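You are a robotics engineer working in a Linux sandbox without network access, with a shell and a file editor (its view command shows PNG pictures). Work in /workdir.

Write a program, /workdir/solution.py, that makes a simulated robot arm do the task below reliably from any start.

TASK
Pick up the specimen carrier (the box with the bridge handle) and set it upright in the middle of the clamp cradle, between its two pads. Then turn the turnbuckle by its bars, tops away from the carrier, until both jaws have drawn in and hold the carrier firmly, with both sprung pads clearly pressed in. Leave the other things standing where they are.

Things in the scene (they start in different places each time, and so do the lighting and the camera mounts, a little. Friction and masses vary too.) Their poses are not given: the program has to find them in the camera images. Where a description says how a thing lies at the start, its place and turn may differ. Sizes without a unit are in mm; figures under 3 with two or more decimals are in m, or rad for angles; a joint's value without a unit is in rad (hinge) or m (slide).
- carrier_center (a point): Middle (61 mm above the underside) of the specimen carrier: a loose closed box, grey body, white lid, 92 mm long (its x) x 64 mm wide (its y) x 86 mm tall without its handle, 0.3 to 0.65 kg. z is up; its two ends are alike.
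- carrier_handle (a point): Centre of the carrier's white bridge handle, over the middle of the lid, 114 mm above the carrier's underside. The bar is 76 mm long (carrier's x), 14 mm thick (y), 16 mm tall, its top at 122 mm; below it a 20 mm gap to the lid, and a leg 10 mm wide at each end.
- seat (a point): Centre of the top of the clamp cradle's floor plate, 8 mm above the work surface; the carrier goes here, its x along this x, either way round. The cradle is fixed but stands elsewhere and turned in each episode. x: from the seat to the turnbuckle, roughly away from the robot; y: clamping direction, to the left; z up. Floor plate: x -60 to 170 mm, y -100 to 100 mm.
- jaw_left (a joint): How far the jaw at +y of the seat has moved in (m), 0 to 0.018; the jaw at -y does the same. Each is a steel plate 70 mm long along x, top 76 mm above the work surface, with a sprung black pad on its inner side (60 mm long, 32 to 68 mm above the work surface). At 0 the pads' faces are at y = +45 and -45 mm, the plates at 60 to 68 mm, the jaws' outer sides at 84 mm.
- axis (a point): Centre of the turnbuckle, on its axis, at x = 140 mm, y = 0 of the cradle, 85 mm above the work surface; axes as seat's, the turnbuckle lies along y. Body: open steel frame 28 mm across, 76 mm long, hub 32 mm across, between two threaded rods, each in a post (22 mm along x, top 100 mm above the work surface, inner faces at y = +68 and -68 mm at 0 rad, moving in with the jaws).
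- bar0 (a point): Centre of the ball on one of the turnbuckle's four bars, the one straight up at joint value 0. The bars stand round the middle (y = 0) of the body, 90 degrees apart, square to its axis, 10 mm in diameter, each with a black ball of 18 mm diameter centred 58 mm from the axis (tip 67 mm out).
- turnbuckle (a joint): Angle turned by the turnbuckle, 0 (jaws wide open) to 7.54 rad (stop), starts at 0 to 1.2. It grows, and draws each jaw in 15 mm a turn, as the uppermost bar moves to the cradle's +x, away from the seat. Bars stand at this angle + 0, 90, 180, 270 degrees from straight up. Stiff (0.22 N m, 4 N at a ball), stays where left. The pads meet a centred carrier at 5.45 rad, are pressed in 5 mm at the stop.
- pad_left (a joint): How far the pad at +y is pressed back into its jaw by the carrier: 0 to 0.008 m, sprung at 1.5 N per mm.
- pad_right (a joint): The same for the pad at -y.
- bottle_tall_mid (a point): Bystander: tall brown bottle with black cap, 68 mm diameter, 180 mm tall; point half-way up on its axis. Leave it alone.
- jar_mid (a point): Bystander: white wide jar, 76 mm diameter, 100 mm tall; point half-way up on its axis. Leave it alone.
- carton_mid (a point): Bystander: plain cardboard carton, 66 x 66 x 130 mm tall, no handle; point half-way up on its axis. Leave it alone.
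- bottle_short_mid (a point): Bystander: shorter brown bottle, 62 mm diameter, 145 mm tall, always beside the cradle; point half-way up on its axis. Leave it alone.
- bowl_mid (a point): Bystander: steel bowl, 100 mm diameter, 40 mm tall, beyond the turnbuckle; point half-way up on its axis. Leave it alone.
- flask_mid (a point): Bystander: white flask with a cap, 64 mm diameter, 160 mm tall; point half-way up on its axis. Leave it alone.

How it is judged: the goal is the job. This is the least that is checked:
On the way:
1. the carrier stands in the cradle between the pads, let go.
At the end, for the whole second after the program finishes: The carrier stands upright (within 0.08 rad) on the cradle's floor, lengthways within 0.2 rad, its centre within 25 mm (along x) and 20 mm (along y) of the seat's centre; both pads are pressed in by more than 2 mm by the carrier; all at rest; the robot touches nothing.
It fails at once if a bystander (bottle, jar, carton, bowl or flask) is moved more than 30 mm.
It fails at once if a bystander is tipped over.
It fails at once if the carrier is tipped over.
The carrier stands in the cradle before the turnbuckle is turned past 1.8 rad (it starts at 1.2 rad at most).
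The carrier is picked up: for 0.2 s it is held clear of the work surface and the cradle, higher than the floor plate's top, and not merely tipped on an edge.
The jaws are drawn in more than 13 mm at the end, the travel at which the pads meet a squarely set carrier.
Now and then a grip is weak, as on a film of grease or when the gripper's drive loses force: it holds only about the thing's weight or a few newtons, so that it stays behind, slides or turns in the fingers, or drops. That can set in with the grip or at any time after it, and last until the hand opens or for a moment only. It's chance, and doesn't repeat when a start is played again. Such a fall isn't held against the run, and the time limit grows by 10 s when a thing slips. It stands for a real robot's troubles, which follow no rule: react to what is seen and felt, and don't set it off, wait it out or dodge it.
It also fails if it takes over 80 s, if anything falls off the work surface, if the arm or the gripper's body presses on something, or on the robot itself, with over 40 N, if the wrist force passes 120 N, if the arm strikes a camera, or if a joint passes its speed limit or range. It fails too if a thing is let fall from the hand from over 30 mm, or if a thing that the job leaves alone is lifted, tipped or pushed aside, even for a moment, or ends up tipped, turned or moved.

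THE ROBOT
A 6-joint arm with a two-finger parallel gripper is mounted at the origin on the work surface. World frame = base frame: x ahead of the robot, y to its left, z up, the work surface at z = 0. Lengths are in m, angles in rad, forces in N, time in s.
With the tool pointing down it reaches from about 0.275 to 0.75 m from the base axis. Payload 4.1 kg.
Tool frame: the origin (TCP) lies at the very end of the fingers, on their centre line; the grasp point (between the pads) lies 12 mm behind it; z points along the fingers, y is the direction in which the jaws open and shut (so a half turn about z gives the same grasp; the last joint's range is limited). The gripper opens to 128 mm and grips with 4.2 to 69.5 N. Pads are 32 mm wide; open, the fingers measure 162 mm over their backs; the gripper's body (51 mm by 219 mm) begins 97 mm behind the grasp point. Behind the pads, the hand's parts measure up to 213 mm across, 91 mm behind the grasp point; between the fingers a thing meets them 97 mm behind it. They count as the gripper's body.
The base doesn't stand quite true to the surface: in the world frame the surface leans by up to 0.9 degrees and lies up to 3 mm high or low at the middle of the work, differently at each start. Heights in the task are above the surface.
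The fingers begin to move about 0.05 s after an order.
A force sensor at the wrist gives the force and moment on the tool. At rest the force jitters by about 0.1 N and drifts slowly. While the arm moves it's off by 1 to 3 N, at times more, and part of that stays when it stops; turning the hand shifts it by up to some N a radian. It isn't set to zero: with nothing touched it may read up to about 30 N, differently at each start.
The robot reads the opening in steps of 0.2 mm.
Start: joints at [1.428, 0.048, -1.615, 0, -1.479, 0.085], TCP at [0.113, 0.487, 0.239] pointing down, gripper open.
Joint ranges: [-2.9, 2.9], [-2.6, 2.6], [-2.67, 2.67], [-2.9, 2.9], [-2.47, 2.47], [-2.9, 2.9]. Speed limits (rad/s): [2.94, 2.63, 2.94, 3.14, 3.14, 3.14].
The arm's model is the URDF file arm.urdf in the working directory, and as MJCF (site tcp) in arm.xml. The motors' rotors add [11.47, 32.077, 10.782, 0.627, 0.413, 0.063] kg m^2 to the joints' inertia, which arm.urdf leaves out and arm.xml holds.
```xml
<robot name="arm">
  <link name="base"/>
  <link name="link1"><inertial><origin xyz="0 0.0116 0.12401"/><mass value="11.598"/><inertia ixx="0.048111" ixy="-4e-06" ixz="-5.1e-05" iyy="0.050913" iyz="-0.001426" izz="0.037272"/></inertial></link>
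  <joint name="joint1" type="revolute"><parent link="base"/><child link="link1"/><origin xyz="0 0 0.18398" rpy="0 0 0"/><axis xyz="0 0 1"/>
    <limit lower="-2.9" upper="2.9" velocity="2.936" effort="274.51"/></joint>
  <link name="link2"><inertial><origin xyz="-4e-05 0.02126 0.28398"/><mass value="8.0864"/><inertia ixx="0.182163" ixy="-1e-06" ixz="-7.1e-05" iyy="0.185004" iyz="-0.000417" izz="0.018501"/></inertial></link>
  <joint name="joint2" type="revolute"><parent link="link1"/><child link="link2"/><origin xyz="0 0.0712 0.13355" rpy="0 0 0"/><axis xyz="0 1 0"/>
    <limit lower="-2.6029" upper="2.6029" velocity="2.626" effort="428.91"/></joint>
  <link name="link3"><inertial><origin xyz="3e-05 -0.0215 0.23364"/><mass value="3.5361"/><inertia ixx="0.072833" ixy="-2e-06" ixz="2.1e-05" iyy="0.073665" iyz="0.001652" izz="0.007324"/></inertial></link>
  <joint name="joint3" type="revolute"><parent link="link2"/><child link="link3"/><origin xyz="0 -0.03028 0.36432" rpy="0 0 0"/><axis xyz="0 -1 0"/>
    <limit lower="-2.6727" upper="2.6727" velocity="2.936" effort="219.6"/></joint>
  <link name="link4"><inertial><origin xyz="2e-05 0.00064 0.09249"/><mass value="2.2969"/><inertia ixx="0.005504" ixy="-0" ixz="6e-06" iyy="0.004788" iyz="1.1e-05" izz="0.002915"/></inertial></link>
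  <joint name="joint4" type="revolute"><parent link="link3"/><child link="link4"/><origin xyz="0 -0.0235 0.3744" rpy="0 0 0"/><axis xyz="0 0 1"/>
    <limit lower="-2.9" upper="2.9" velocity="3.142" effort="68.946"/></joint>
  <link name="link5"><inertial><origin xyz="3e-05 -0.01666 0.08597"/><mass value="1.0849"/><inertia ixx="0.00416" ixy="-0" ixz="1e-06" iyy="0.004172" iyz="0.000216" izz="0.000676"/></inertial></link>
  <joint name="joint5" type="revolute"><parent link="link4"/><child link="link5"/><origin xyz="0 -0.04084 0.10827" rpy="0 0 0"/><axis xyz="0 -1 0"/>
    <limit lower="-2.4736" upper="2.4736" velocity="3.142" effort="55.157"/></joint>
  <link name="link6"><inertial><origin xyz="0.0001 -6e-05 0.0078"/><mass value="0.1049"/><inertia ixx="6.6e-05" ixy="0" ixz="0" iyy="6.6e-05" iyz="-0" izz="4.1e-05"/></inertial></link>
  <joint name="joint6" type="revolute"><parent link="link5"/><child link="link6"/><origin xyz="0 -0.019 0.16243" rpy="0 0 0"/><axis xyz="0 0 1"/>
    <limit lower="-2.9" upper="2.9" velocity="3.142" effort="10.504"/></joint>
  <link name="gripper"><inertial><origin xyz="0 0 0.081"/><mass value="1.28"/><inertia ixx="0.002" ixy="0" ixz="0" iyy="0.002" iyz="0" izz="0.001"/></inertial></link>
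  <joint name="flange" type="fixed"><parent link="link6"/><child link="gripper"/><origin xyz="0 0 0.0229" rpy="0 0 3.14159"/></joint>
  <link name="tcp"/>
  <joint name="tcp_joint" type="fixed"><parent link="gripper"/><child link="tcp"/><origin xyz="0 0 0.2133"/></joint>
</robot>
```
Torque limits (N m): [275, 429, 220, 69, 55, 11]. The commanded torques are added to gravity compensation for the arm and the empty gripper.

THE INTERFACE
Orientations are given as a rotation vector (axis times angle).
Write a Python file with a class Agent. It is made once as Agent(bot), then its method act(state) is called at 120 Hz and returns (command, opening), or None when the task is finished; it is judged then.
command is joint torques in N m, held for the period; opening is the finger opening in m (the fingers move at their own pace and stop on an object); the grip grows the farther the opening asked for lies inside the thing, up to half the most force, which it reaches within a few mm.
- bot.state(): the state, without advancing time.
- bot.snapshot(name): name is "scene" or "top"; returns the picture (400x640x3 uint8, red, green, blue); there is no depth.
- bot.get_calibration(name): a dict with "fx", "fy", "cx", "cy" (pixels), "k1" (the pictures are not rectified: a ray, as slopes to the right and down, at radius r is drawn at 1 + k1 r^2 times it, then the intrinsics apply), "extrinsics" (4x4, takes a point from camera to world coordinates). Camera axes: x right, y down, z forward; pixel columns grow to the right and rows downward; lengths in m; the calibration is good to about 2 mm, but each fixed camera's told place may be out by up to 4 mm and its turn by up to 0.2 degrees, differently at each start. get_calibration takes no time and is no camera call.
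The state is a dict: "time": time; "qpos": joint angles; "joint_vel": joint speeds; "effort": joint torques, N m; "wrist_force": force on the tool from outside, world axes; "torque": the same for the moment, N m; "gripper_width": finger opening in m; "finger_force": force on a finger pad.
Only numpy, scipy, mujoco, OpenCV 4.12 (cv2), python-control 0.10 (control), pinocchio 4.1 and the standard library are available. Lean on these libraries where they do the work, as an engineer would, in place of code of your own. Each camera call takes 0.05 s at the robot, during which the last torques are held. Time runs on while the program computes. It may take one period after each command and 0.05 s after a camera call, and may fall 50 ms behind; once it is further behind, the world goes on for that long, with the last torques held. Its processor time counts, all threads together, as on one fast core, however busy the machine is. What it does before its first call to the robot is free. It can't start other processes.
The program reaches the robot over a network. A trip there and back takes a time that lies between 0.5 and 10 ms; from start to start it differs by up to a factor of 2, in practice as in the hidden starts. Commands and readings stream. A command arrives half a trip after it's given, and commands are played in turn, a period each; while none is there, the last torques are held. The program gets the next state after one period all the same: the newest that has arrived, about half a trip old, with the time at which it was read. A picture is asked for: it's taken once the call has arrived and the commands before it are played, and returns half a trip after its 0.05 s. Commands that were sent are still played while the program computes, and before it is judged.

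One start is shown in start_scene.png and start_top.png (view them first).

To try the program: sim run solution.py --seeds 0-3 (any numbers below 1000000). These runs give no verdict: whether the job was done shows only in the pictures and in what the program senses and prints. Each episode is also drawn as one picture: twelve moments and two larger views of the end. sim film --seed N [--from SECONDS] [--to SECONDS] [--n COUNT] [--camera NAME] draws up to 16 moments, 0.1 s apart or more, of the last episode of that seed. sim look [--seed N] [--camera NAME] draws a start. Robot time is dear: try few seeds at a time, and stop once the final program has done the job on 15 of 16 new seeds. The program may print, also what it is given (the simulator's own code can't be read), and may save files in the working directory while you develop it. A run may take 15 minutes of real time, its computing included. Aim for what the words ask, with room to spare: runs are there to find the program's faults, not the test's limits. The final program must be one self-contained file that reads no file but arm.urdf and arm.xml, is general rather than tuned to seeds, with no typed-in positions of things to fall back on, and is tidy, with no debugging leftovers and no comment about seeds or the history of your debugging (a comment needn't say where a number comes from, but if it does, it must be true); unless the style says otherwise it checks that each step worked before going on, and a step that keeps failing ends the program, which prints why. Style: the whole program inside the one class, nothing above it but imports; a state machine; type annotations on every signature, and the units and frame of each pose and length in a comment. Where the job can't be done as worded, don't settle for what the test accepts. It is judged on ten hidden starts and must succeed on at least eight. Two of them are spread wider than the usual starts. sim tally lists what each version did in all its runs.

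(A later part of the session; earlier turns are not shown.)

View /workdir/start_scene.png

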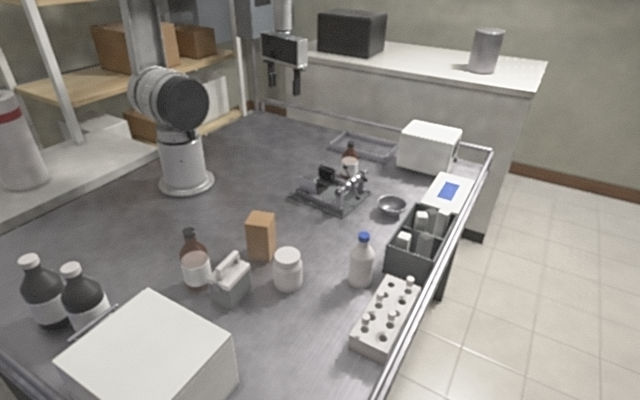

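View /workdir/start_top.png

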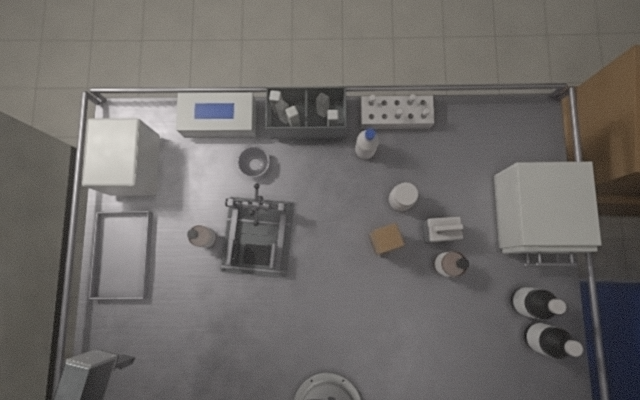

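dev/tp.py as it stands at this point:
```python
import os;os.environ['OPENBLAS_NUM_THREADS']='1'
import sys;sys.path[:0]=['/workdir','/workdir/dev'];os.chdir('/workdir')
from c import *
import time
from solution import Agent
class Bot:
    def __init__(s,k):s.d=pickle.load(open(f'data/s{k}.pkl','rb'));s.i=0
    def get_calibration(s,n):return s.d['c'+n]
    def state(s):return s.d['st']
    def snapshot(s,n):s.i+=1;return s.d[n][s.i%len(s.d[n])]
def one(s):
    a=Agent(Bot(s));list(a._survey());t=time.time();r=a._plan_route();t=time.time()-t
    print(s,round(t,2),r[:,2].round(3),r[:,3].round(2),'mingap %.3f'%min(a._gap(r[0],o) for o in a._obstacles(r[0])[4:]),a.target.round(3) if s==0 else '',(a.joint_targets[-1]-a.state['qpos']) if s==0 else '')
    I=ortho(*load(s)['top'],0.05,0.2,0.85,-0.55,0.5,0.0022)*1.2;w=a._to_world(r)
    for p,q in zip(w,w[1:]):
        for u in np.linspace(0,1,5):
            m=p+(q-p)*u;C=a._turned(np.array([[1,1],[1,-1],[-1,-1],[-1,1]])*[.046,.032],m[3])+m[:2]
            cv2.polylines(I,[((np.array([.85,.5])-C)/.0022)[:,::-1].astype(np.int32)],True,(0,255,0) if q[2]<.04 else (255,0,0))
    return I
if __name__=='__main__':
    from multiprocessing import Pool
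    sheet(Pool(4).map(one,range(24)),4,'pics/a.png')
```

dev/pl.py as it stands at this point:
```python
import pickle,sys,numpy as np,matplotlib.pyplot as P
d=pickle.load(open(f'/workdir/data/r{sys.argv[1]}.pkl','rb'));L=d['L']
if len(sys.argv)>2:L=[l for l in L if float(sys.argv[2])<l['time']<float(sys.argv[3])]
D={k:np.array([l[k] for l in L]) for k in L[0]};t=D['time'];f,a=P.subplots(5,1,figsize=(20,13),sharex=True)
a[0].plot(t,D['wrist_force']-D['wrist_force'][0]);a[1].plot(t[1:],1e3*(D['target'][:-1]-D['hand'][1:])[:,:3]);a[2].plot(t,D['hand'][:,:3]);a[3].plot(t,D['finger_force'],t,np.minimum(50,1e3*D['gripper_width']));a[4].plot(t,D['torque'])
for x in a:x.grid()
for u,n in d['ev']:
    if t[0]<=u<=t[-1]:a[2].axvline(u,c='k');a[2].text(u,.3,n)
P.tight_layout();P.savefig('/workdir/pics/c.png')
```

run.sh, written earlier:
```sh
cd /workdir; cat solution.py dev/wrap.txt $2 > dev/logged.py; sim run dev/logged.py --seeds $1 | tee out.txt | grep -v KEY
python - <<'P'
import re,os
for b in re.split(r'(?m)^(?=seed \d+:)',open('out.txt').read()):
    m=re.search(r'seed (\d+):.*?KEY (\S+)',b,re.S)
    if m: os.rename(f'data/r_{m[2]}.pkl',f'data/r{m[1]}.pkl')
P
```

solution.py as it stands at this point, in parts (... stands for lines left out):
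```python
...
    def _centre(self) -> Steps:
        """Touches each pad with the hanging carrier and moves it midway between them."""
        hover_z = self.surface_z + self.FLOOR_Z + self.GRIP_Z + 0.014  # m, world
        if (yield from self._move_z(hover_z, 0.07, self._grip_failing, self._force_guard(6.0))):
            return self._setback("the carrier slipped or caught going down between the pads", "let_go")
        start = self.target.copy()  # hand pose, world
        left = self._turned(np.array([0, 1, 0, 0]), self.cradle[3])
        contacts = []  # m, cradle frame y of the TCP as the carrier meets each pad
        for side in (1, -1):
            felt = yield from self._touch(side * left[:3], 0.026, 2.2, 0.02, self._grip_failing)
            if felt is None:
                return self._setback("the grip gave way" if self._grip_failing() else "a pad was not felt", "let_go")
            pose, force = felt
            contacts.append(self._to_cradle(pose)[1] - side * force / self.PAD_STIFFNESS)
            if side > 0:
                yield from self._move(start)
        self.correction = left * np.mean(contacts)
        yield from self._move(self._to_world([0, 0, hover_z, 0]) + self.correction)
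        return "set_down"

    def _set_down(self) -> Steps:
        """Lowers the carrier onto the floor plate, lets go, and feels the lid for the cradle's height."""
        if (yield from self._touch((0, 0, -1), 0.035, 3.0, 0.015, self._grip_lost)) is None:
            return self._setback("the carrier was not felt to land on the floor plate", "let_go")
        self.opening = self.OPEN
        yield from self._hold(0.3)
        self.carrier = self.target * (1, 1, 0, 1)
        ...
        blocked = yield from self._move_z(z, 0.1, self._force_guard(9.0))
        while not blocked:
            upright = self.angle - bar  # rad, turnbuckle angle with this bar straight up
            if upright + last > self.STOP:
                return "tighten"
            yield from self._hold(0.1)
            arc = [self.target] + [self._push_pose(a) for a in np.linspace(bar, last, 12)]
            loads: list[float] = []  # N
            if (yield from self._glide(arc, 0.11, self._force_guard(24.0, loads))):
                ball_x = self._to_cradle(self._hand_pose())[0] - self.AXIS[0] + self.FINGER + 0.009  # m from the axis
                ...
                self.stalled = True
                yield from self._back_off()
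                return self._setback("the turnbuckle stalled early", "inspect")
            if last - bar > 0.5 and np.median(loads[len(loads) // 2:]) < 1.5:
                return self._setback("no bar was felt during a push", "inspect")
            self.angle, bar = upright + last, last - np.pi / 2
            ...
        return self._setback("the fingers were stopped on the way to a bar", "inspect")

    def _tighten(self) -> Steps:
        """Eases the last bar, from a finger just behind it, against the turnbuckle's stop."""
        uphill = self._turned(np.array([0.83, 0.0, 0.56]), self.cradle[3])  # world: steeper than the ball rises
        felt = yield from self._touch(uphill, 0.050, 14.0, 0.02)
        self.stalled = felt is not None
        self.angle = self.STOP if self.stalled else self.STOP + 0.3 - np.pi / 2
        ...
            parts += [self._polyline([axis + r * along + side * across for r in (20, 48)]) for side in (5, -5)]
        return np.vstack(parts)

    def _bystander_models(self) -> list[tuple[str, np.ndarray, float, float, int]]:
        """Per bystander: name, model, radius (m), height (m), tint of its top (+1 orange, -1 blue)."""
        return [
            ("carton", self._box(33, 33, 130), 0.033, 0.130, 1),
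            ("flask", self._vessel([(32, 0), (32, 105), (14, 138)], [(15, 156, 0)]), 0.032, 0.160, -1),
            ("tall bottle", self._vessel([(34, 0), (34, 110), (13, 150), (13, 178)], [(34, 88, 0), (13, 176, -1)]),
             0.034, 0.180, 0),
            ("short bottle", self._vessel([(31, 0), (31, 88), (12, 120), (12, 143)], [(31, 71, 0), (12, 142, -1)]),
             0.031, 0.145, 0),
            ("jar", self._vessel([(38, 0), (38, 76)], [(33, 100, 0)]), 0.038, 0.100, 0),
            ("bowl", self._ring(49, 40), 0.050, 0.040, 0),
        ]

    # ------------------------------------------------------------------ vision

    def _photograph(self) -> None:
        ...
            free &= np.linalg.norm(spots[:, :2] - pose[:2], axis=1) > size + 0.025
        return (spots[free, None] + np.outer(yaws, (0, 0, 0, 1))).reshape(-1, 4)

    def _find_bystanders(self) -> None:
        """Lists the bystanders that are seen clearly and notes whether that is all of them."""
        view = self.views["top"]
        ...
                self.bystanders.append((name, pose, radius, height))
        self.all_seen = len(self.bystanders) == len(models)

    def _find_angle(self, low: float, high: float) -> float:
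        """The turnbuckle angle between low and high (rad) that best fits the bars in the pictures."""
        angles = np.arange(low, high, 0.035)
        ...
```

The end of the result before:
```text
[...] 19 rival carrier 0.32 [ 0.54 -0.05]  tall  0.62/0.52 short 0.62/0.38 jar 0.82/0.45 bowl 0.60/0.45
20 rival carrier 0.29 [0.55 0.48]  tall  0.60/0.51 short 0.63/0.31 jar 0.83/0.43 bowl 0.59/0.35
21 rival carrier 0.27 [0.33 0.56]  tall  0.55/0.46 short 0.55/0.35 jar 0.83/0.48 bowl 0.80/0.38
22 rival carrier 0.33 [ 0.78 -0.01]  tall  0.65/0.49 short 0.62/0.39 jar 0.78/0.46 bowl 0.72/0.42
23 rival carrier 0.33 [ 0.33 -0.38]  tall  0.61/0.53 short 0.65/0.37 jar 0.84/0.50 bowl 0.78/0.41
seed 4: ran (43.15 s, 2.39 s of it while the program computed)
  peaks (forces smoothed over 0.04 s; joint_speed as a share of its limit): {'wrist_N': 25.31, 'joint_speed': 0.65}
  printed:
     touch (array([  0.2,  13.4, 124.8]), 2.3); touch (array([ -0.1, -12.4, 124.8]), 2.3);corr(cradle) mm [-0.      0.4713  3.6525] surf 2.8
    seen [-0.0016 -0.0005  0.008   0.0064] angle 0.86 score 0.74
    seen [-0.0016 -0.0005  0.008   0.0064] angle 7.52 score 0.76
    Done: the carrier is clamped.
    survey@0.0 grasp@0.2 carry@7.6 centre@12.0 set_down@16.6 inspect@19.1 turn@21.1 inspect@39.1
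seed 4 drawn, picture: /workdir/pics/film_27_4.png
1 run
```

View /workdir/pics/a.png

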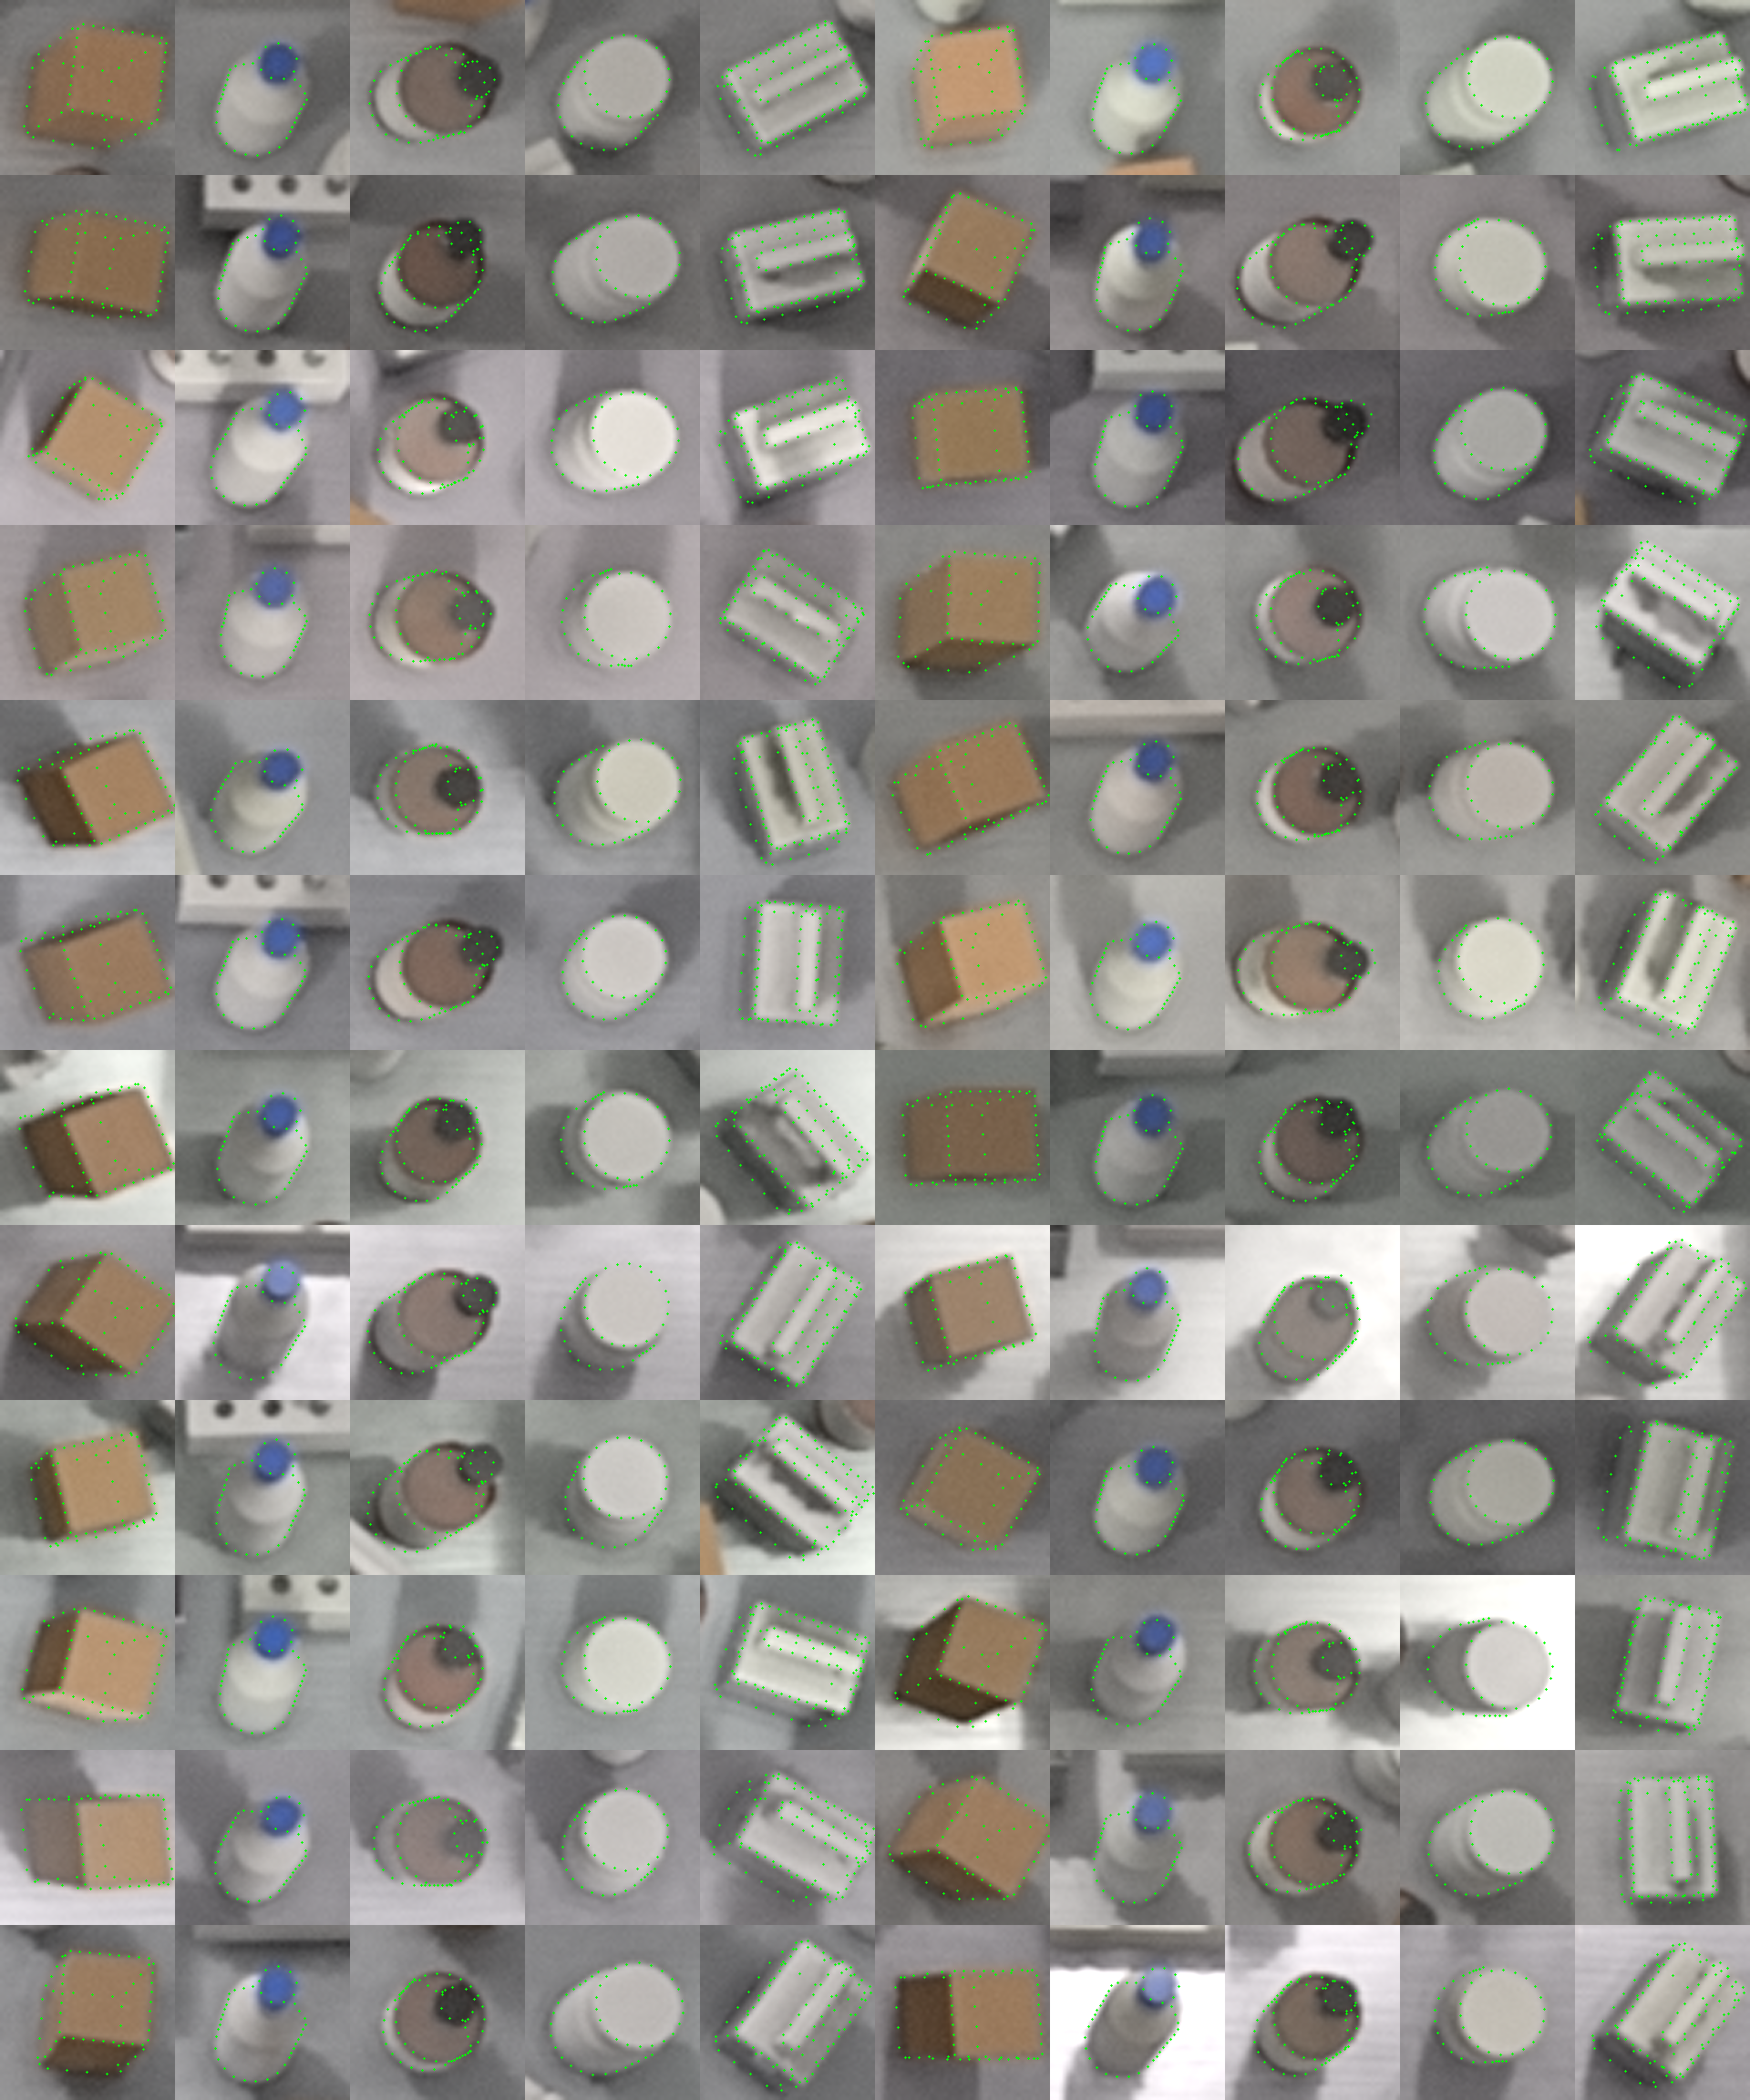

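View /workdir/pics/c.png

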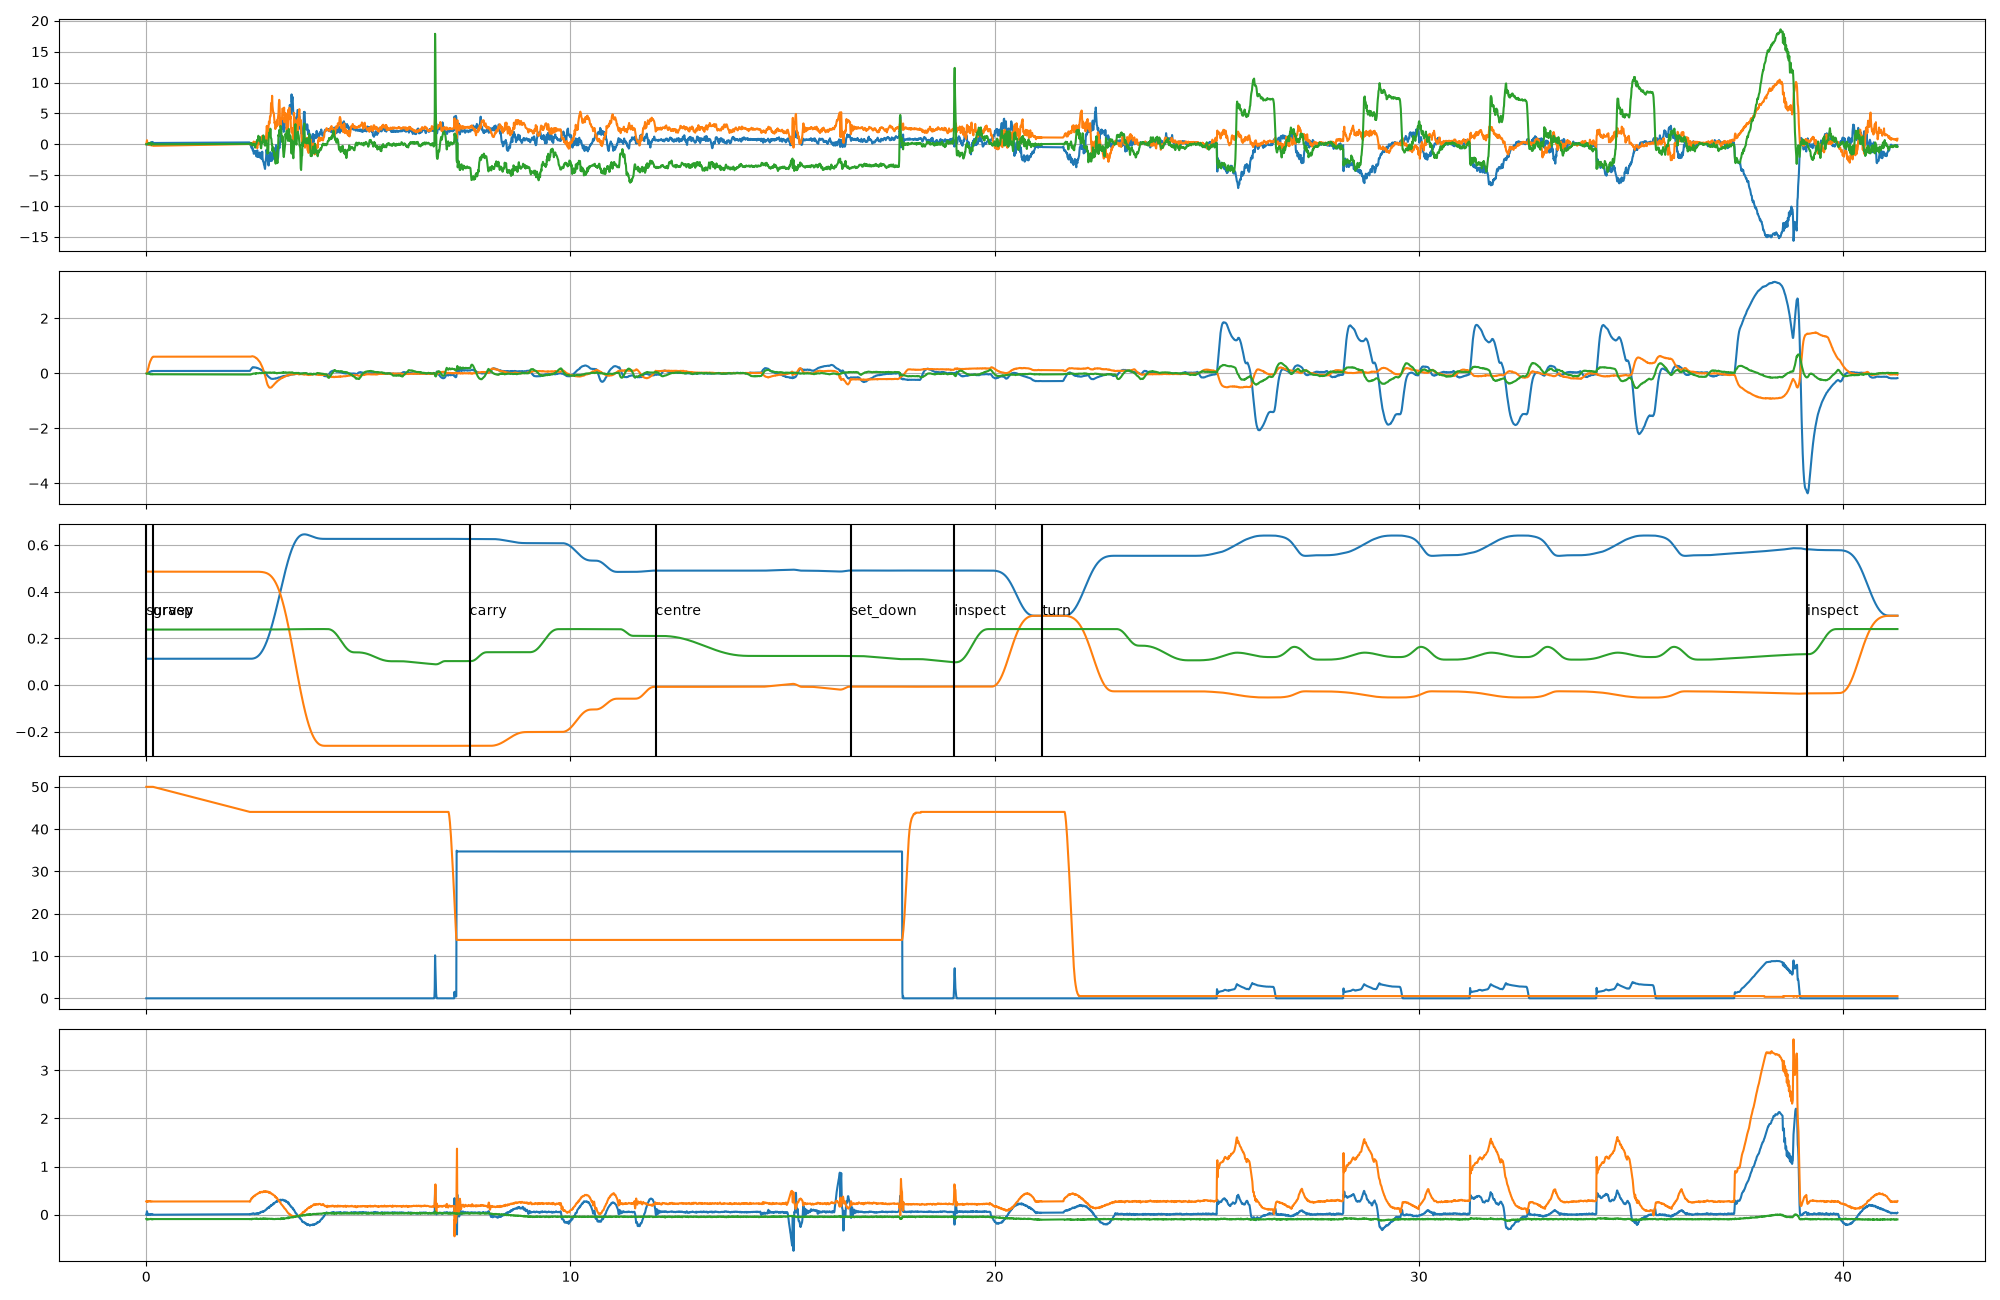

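```bash
cd /workdir; python - <<'E'
s=open('solution.py').read()
def R(a,b):
    global s
    assert s.count(a)==1,a
    s=s.replace(a,b)
R('''            if upright + last > self.STOP:
                return "tighten"
            yield from self._hold(0.1)
            arc = [self.target] + [self._push_pose(a) for a in np.linspace(bar, last, 12)]
''','''            end = min(last, self.STOP - upright - 0.2)  # rad from straight up
            if end < bar + 0.02:
                return "tighten"
            yield from self._hold(0.1)
            arc = [self.target] + [self._push_pose(a) for a in np.linspace(bar, end, 2 + int((end - bar) / 0.15))]
''')
R('''            if last - bar > 0.5 and''','''            if end < last:
                return "tighten"
            if last - bar > 0.5 and''')
R("np.array([0.83, 0.0, 0.56])","np.array([0.8, 0.0, 0.6])")
R("self._touch(uphill, 0.050, 14.0, 0.02)","self._touch(uphill, 0.040, 10.0, 0.02)")
R("Eases the last bar, from a finger just behind it, against","Eases the last bar against")
R("self._move_z(hover_z, 0.07,","self._move_z(hover_z, 0.1,")
R("self._grip_failing, self._force_guard(6.0)","self._grip_failing, self._force_guard(7.0)")
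R('''        self.correction = left * np.mean(contacts)
''','''        play = 2 * (0.045 - 0.032 - 0.015 * self.angle / (2 * np.pi))  # m, expected between carrier and pads
        if abs(contacts[0] - contacts[1] - play) > 0.005:
            yield from self._move(start)
            return self._setback("the pads were not felt the expected distance apart", retry)
        self.correction = left * np.mean(contacts)
''')
a=s.index("        start = self.target.copy()  # hand pose, world");b=s.index("    def _set_down")
s=s[:a]+'''        start = self.target.copy()  # hand pose, world
        left = self._turned(np.array([0, 1, 0, 0]), self.cradle[3])
        play = 2 * (0.045 - 0.032 - 0.015 * self.angle / (2 * np.pi))  # m, expected between carrier and pads
        for threshold in (2.2, 3.0):  # N
            contacts = []  # m, cradle frame y of the TCP as the carrier meets each pad
            for side in (1, -1):
                yield from self._move(start)
                felt = yield from self._touch(side * left[:3], 0.026, threshold, 0.02, self._grip_failing)
                if felt is None:
                    return self._setback("the grip gave way" if self._grip_failing() else "no pad was felt", "let_go")
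                pose, force = felt
                contacts.append(self._to_cradle(pose)[1] - side * force / self.PAD_STIFFNESS)
            if abs(contacts[0] - contacts[1] - play) < 0.005:
                self.correction = left * np.mean(contacts)
                yield from self._move(self._to_world([0, 0, hover_z, 0]) + self.correction)
                return "set_down"
        yield from self._move(start)
        return self._setback("the pads were not felt the expected distance apart", "let_go")

'''+s[b:]
a=s.index("    def _find_bystanders");b=s.index("    def _find_angle")
s=s[:a]+'''    def _find_bystander(self, model: np.ndarray, is_round: bool, height: float, tint: int) -> tuple[np.ndarray, float]:
        """The pose (world) and score of a bystander of the given height (m) and tint, on a place still free."""
        poses = self._free_poses([0.0] if is_round else np.arange(0, np.pi / 2, 0.16), 0.88)
        if tint:
            view = self.views["top"]
            u, v, w = view["projection"] @ (poses * (1, 1, 0, 0) + (0, 0, height, 1)).T
            tints = tint * ndimage.map_coordinates(view["tint"], [v / w, u / w], order=0)
            poses = poses[np.argsort(-tints)[:len(poses) // 30]]
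        return self._find(model, poses, is_round)

    def _find_bystanders(self) -> None:
        """Lists the bystanders, the clearest first so that look-alikes don't swap, and notes whether all are seen."""
        models = self._bystander_models()
        found: dict[str, tuple[np.ndarray, float]] = {}  # pose (world) and score
        while models:
            for name, (model, _, height, tint) in models.items():
                if name not in found:
                    found[name] = self._find_bystander(model, name != "carton", height, tint)
            score, name = max((score, name) for name, (_, score) in found.items())
            if score < self.MIN_SCORE:
                break
            pose = found[name][0]
            _, radius, height, _ = models.pop(name)
            self.bystanders.append((name, pose, radius, height))
            found = {other: fit for other, fit in found.items() if np.linalg.norm((fit[0] - pose)[:2]) > radius + 0.025}
        self.all_seen = not models

'''+s[b:]
a=s.index("    def _bystander_models");b=s.index("    # ------------------------------------------------------------------ vision")
s=s[:a]+'''    def _bystander_models(self) -> dict[str, tuple[np.ndarray, float, float, int]]:
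        """Per bystander: model, radius or half width (m), height (m), tint of its top (+1 orange, -1 blue)."""
        tall = self._vessel([(34, 0), (34, 110), (13, 150), (13, 178)], [(34, 88, 0), (13, 176, -1)])
        short = self._vessel([(31, 0), (31, 88), (12, 120), (12, 143)], [(31, 71, 0), (12, 142, -1)])
        return {
            "carton": (self._box(33, 33, 130), 0.033, 0.130, 1),
            "flask": (self._vessel([(32, 0), (32, 105), (14, 138)], [(15, 156, 0)]), 0.032, 0.160, -1),
            "tall bottle": (tall, 0.034, 0.180, 0),
            "short bottle": (short, 0.031, 0.145, 0),
            "jar": (self._vessel([(38, 0), (38, 76)], [(33, 100, 0)]), 0.038, 0.100, 0),
            "bowl": (self._ring(49, 40), 0.050, 0.040, 0),
        }

'''+s[b:]
open('solution.py','w').write(s)
E
cat > dev/tune.py <<'E'
from tp import *
def one(s):
    a=Agent(Bot(s));list(a._survey());print(s,a.all_seen,[(b[0][:5],*b[1][:2].round(2).tolist()) for b in a.bystanders if 'bottle' in b[0]]);return a.views,{b[0]:b[1] for b in a.bystanders}
from multiprocessing import Pool
S=Pool(4).map(one,range(24));a=Agent(Bot(0))
for n,r,p in(('tall bottle',34,[110,13,150,178,34,88,13,176]),('short bottle',31,[88,12,120,143,31,71,12,142])):
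    mk=lambda p:a._vessel([(r,0),(r,p[0]),(p[1],p[2]),(p[1],p[3])],[(p[4],p[5],0),(p[6],p[7],-1)])
    for it in range(3):
        m=mk(p);Q=[]
        for v,B in S:
            a.views=v;Q.append([a._refine(c,m,B[n],(.004,.002,.001,.001),True) for c in('top','scene')])
        def f(p):
            m=mk(p);t=0
            for (v,B),q in zip(S,Q):a.views=v;t+=.6*a._match('top',m,q[0][None],True)[0]+.4*a._match('scene',m,q[1][None],True)[0]
            return t/24
        print(n,p,f(p))
        for i in(0,1,2,4,5,6,7):
            p=max(([*p[:i],p[i]+d*(1 if i in(1,4,6) else 2),*p[i+1:]] for d in range(-2,3)),key=f)
    print(n,p,f(p))
E
python dev/tune.py; sed -i 's/inspect turn/inspect turn tighten/' dev/wrap.txt; bash dev/run.sh 11-13;python dev/pl.py 11
```

View /workdir/pics/c.png

```text
4 True [('short', 0.55, 0.15), ('tall ', 0.51, -0.26)]
5 True [('short', 0.41, 0.28), ('tall ', 0.6, -0.4)]
8 True [('tall ', 0.44, -0.22), ('short', 0.38, 0.31)]
9 True [('tall ', 0.47, -0.22), ('short', 0.46, 0.31)]
16 True [('short', 0.42, 0.16), ('tall ', 0.62, -0.38)]
17 True [('short', 0.36, 0.25), ('tall ', 0.61, -0.18)]
2 True [('tall ', 0.68, -0.24), ('short', 0.55, 0.27)]
3 True [('tall ', 0.64, -0.41), ('short', 0.41, 0.23)]
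10 True [('short', 0.4, 0.15), ('tall ', 0.6, -0.4)]
11 True [('short', 0.51, 0.35), ('tall ', 0.44, -0.39)]
18 True [('short', 0.42, 0.42), ('tall ', 0.62, -0.2)]
19 True [('tall ', 0.45, -0.24), ('short', 0.52, 0.33)]
0 True [('tall ', 0.49, -0.35), ('short', 0.49, 0.39)]
1 True [('tall ', 0.46, -0.17), ('short', 0.43, 0.29)]
14 True [('short', 0.49, 0.29), ('tall ', 0.6, -0.37)]
15 True [('short', 0.5, 0.26), ('tall ', 0.44, -0.35)]
22 True [('tall ', 0.5, -0.17), ('short', 0.43, 0.21)]
23 True [('short', 0.51, 0.15), ('tall ', 0.61, -0.23)]
6 True [('tall ', 0.47, -0.33), ('short', 0.5, 0.28)]
7 True [('tall ', 0.44, -0.2), ('short', 0.47, 0.25)]
12 True [('tall ', 0.63, -0.2), ('short', 0.54, 0.36)]
13 True [('tall ', 0.65, -0.21), ('short', 0.41, 0.27)]
20 True [('short', 0.43, 0.19), ('tall ', 0.42, -0.26)]
21 True [('tall ', 0.52, -0.26), ('short', 0.47, 0.38)]
tall bottle [110, 13, 150, 178, 34, 88, 13, 176] 0.6217676
tall bottle [110, 14, 150, 178, 34, 88, 13, 178] 0.6250702
tall bottle [110, 14, 150, 178, 34, 88, 13, 178] 0.6250702
tall bottle [110, 14, 150, 178, 34, 88, 13, 178] 0.6250702
short bottle [88, 12, 120, 143, 31, 71, 12, 142] 0.60163766
short bottle [92, 14, 122, 143, 31, 71, 13, 140] 0.6209459
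short bottle [92, 14, 122, 143, 31, 71, 13, 140] 0.6209459
short bottle [92, 14, 122, 143, 31, 71, 13, 140] 0.6209459
seed 11: ran (43.53 s, 2.39 s of it while the program computed)
  peaks (forces smoothed over 0.04 s; joint_speed as a share of its limit): {'wrist_N': 13.68, 'joint_speed': 0.62}
  printed:
     touch (array([  0. ,  16.5, 120.2]), 2.2); touch (array([  0.2, -12. , 120.2]), 2.2);corr(cradle) mm [ 0.      2.2546 -4.474 ] surf -1.8
    seen [ 0.0001 -0.001   0.008   0.004 ] angle 0.20 score 0.72
    seen [-0.0001 -0.0012  0.008  -0.008 ] angle 7.52 score 0.74
    Done: the carrier is clamped.
    survey@0.0 grasp@0.2 carry@7.9 centre@13.2 set_down@16.0 inspect@18.7 turn@20.8 tighten@38.1 inspect@39.6
seed 12: ran (44.2 s, 2.28 s of it while the program computed)
  peaks (forces smoothed over 0.04 s; joint_speed as a share of its limit): {'wrist_N': 12.8, 'joint_speed': 0.62}
  printed:
     touch (array([  0. ,  13. , 124.9]), 2.3); touch (array([  0. , -14.9, 125. ]), 2.2);corr(cradle) mm [ 0.     -0.9535 -1.3027] surf 3.0
    seen [-0.0054 -0.0007  0.008  -0.008 ] angle 0.41 score 0.66
    seen [-0.0053 -0.0012  0.008  -0.0004] angle 7.52 score 0.69
    Done: the carrier is clamped.
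    survey@0.0 grasp@0.2 carry@7.6 centre@14.3 set_down@17.1 inspect@19.8 turn@21.9 tighten@39.0 inspect@40.2
seed 13: ran (41.24 s, 2.24 s of it while the program computed)
  peaks (forces smoothed over 0.04 s; joint_speed as a share of its limit): {'wrist_N': 13.69, 'joint_speed': 0.65}
  printed:
     touch (array([ -0.1,  11.6, 121.9]), 2.2); touch (array([ -0.1, -15.6, 121.8]), 2.2);corr(cradle) mm [ 0.     -1.9805  1.8457] surf -0.2
    seen [-0.0002 -0.0008  0.008   0.002 ] angle 0.55 score 0.75
    seen [-0.0001 -0.0006  0.008   0.0036] angle 7.56 score 0.72
    Done: the carrier is clamped.
    survey@0.0 grasp@0.2 carry@7.4 centre@11.3 set_down@14.1 inspect@16.4 turn@18.5 tighten@35.8 inspect@37.0
seed 11 drawn, picture: /workdir/pics/film_30_11.png
seed 12 drawn, picture: /workdir/pics/film_30_12.png
seed 13 drawn, picture: /workdir/pics/film_30_13.png
3 run
```

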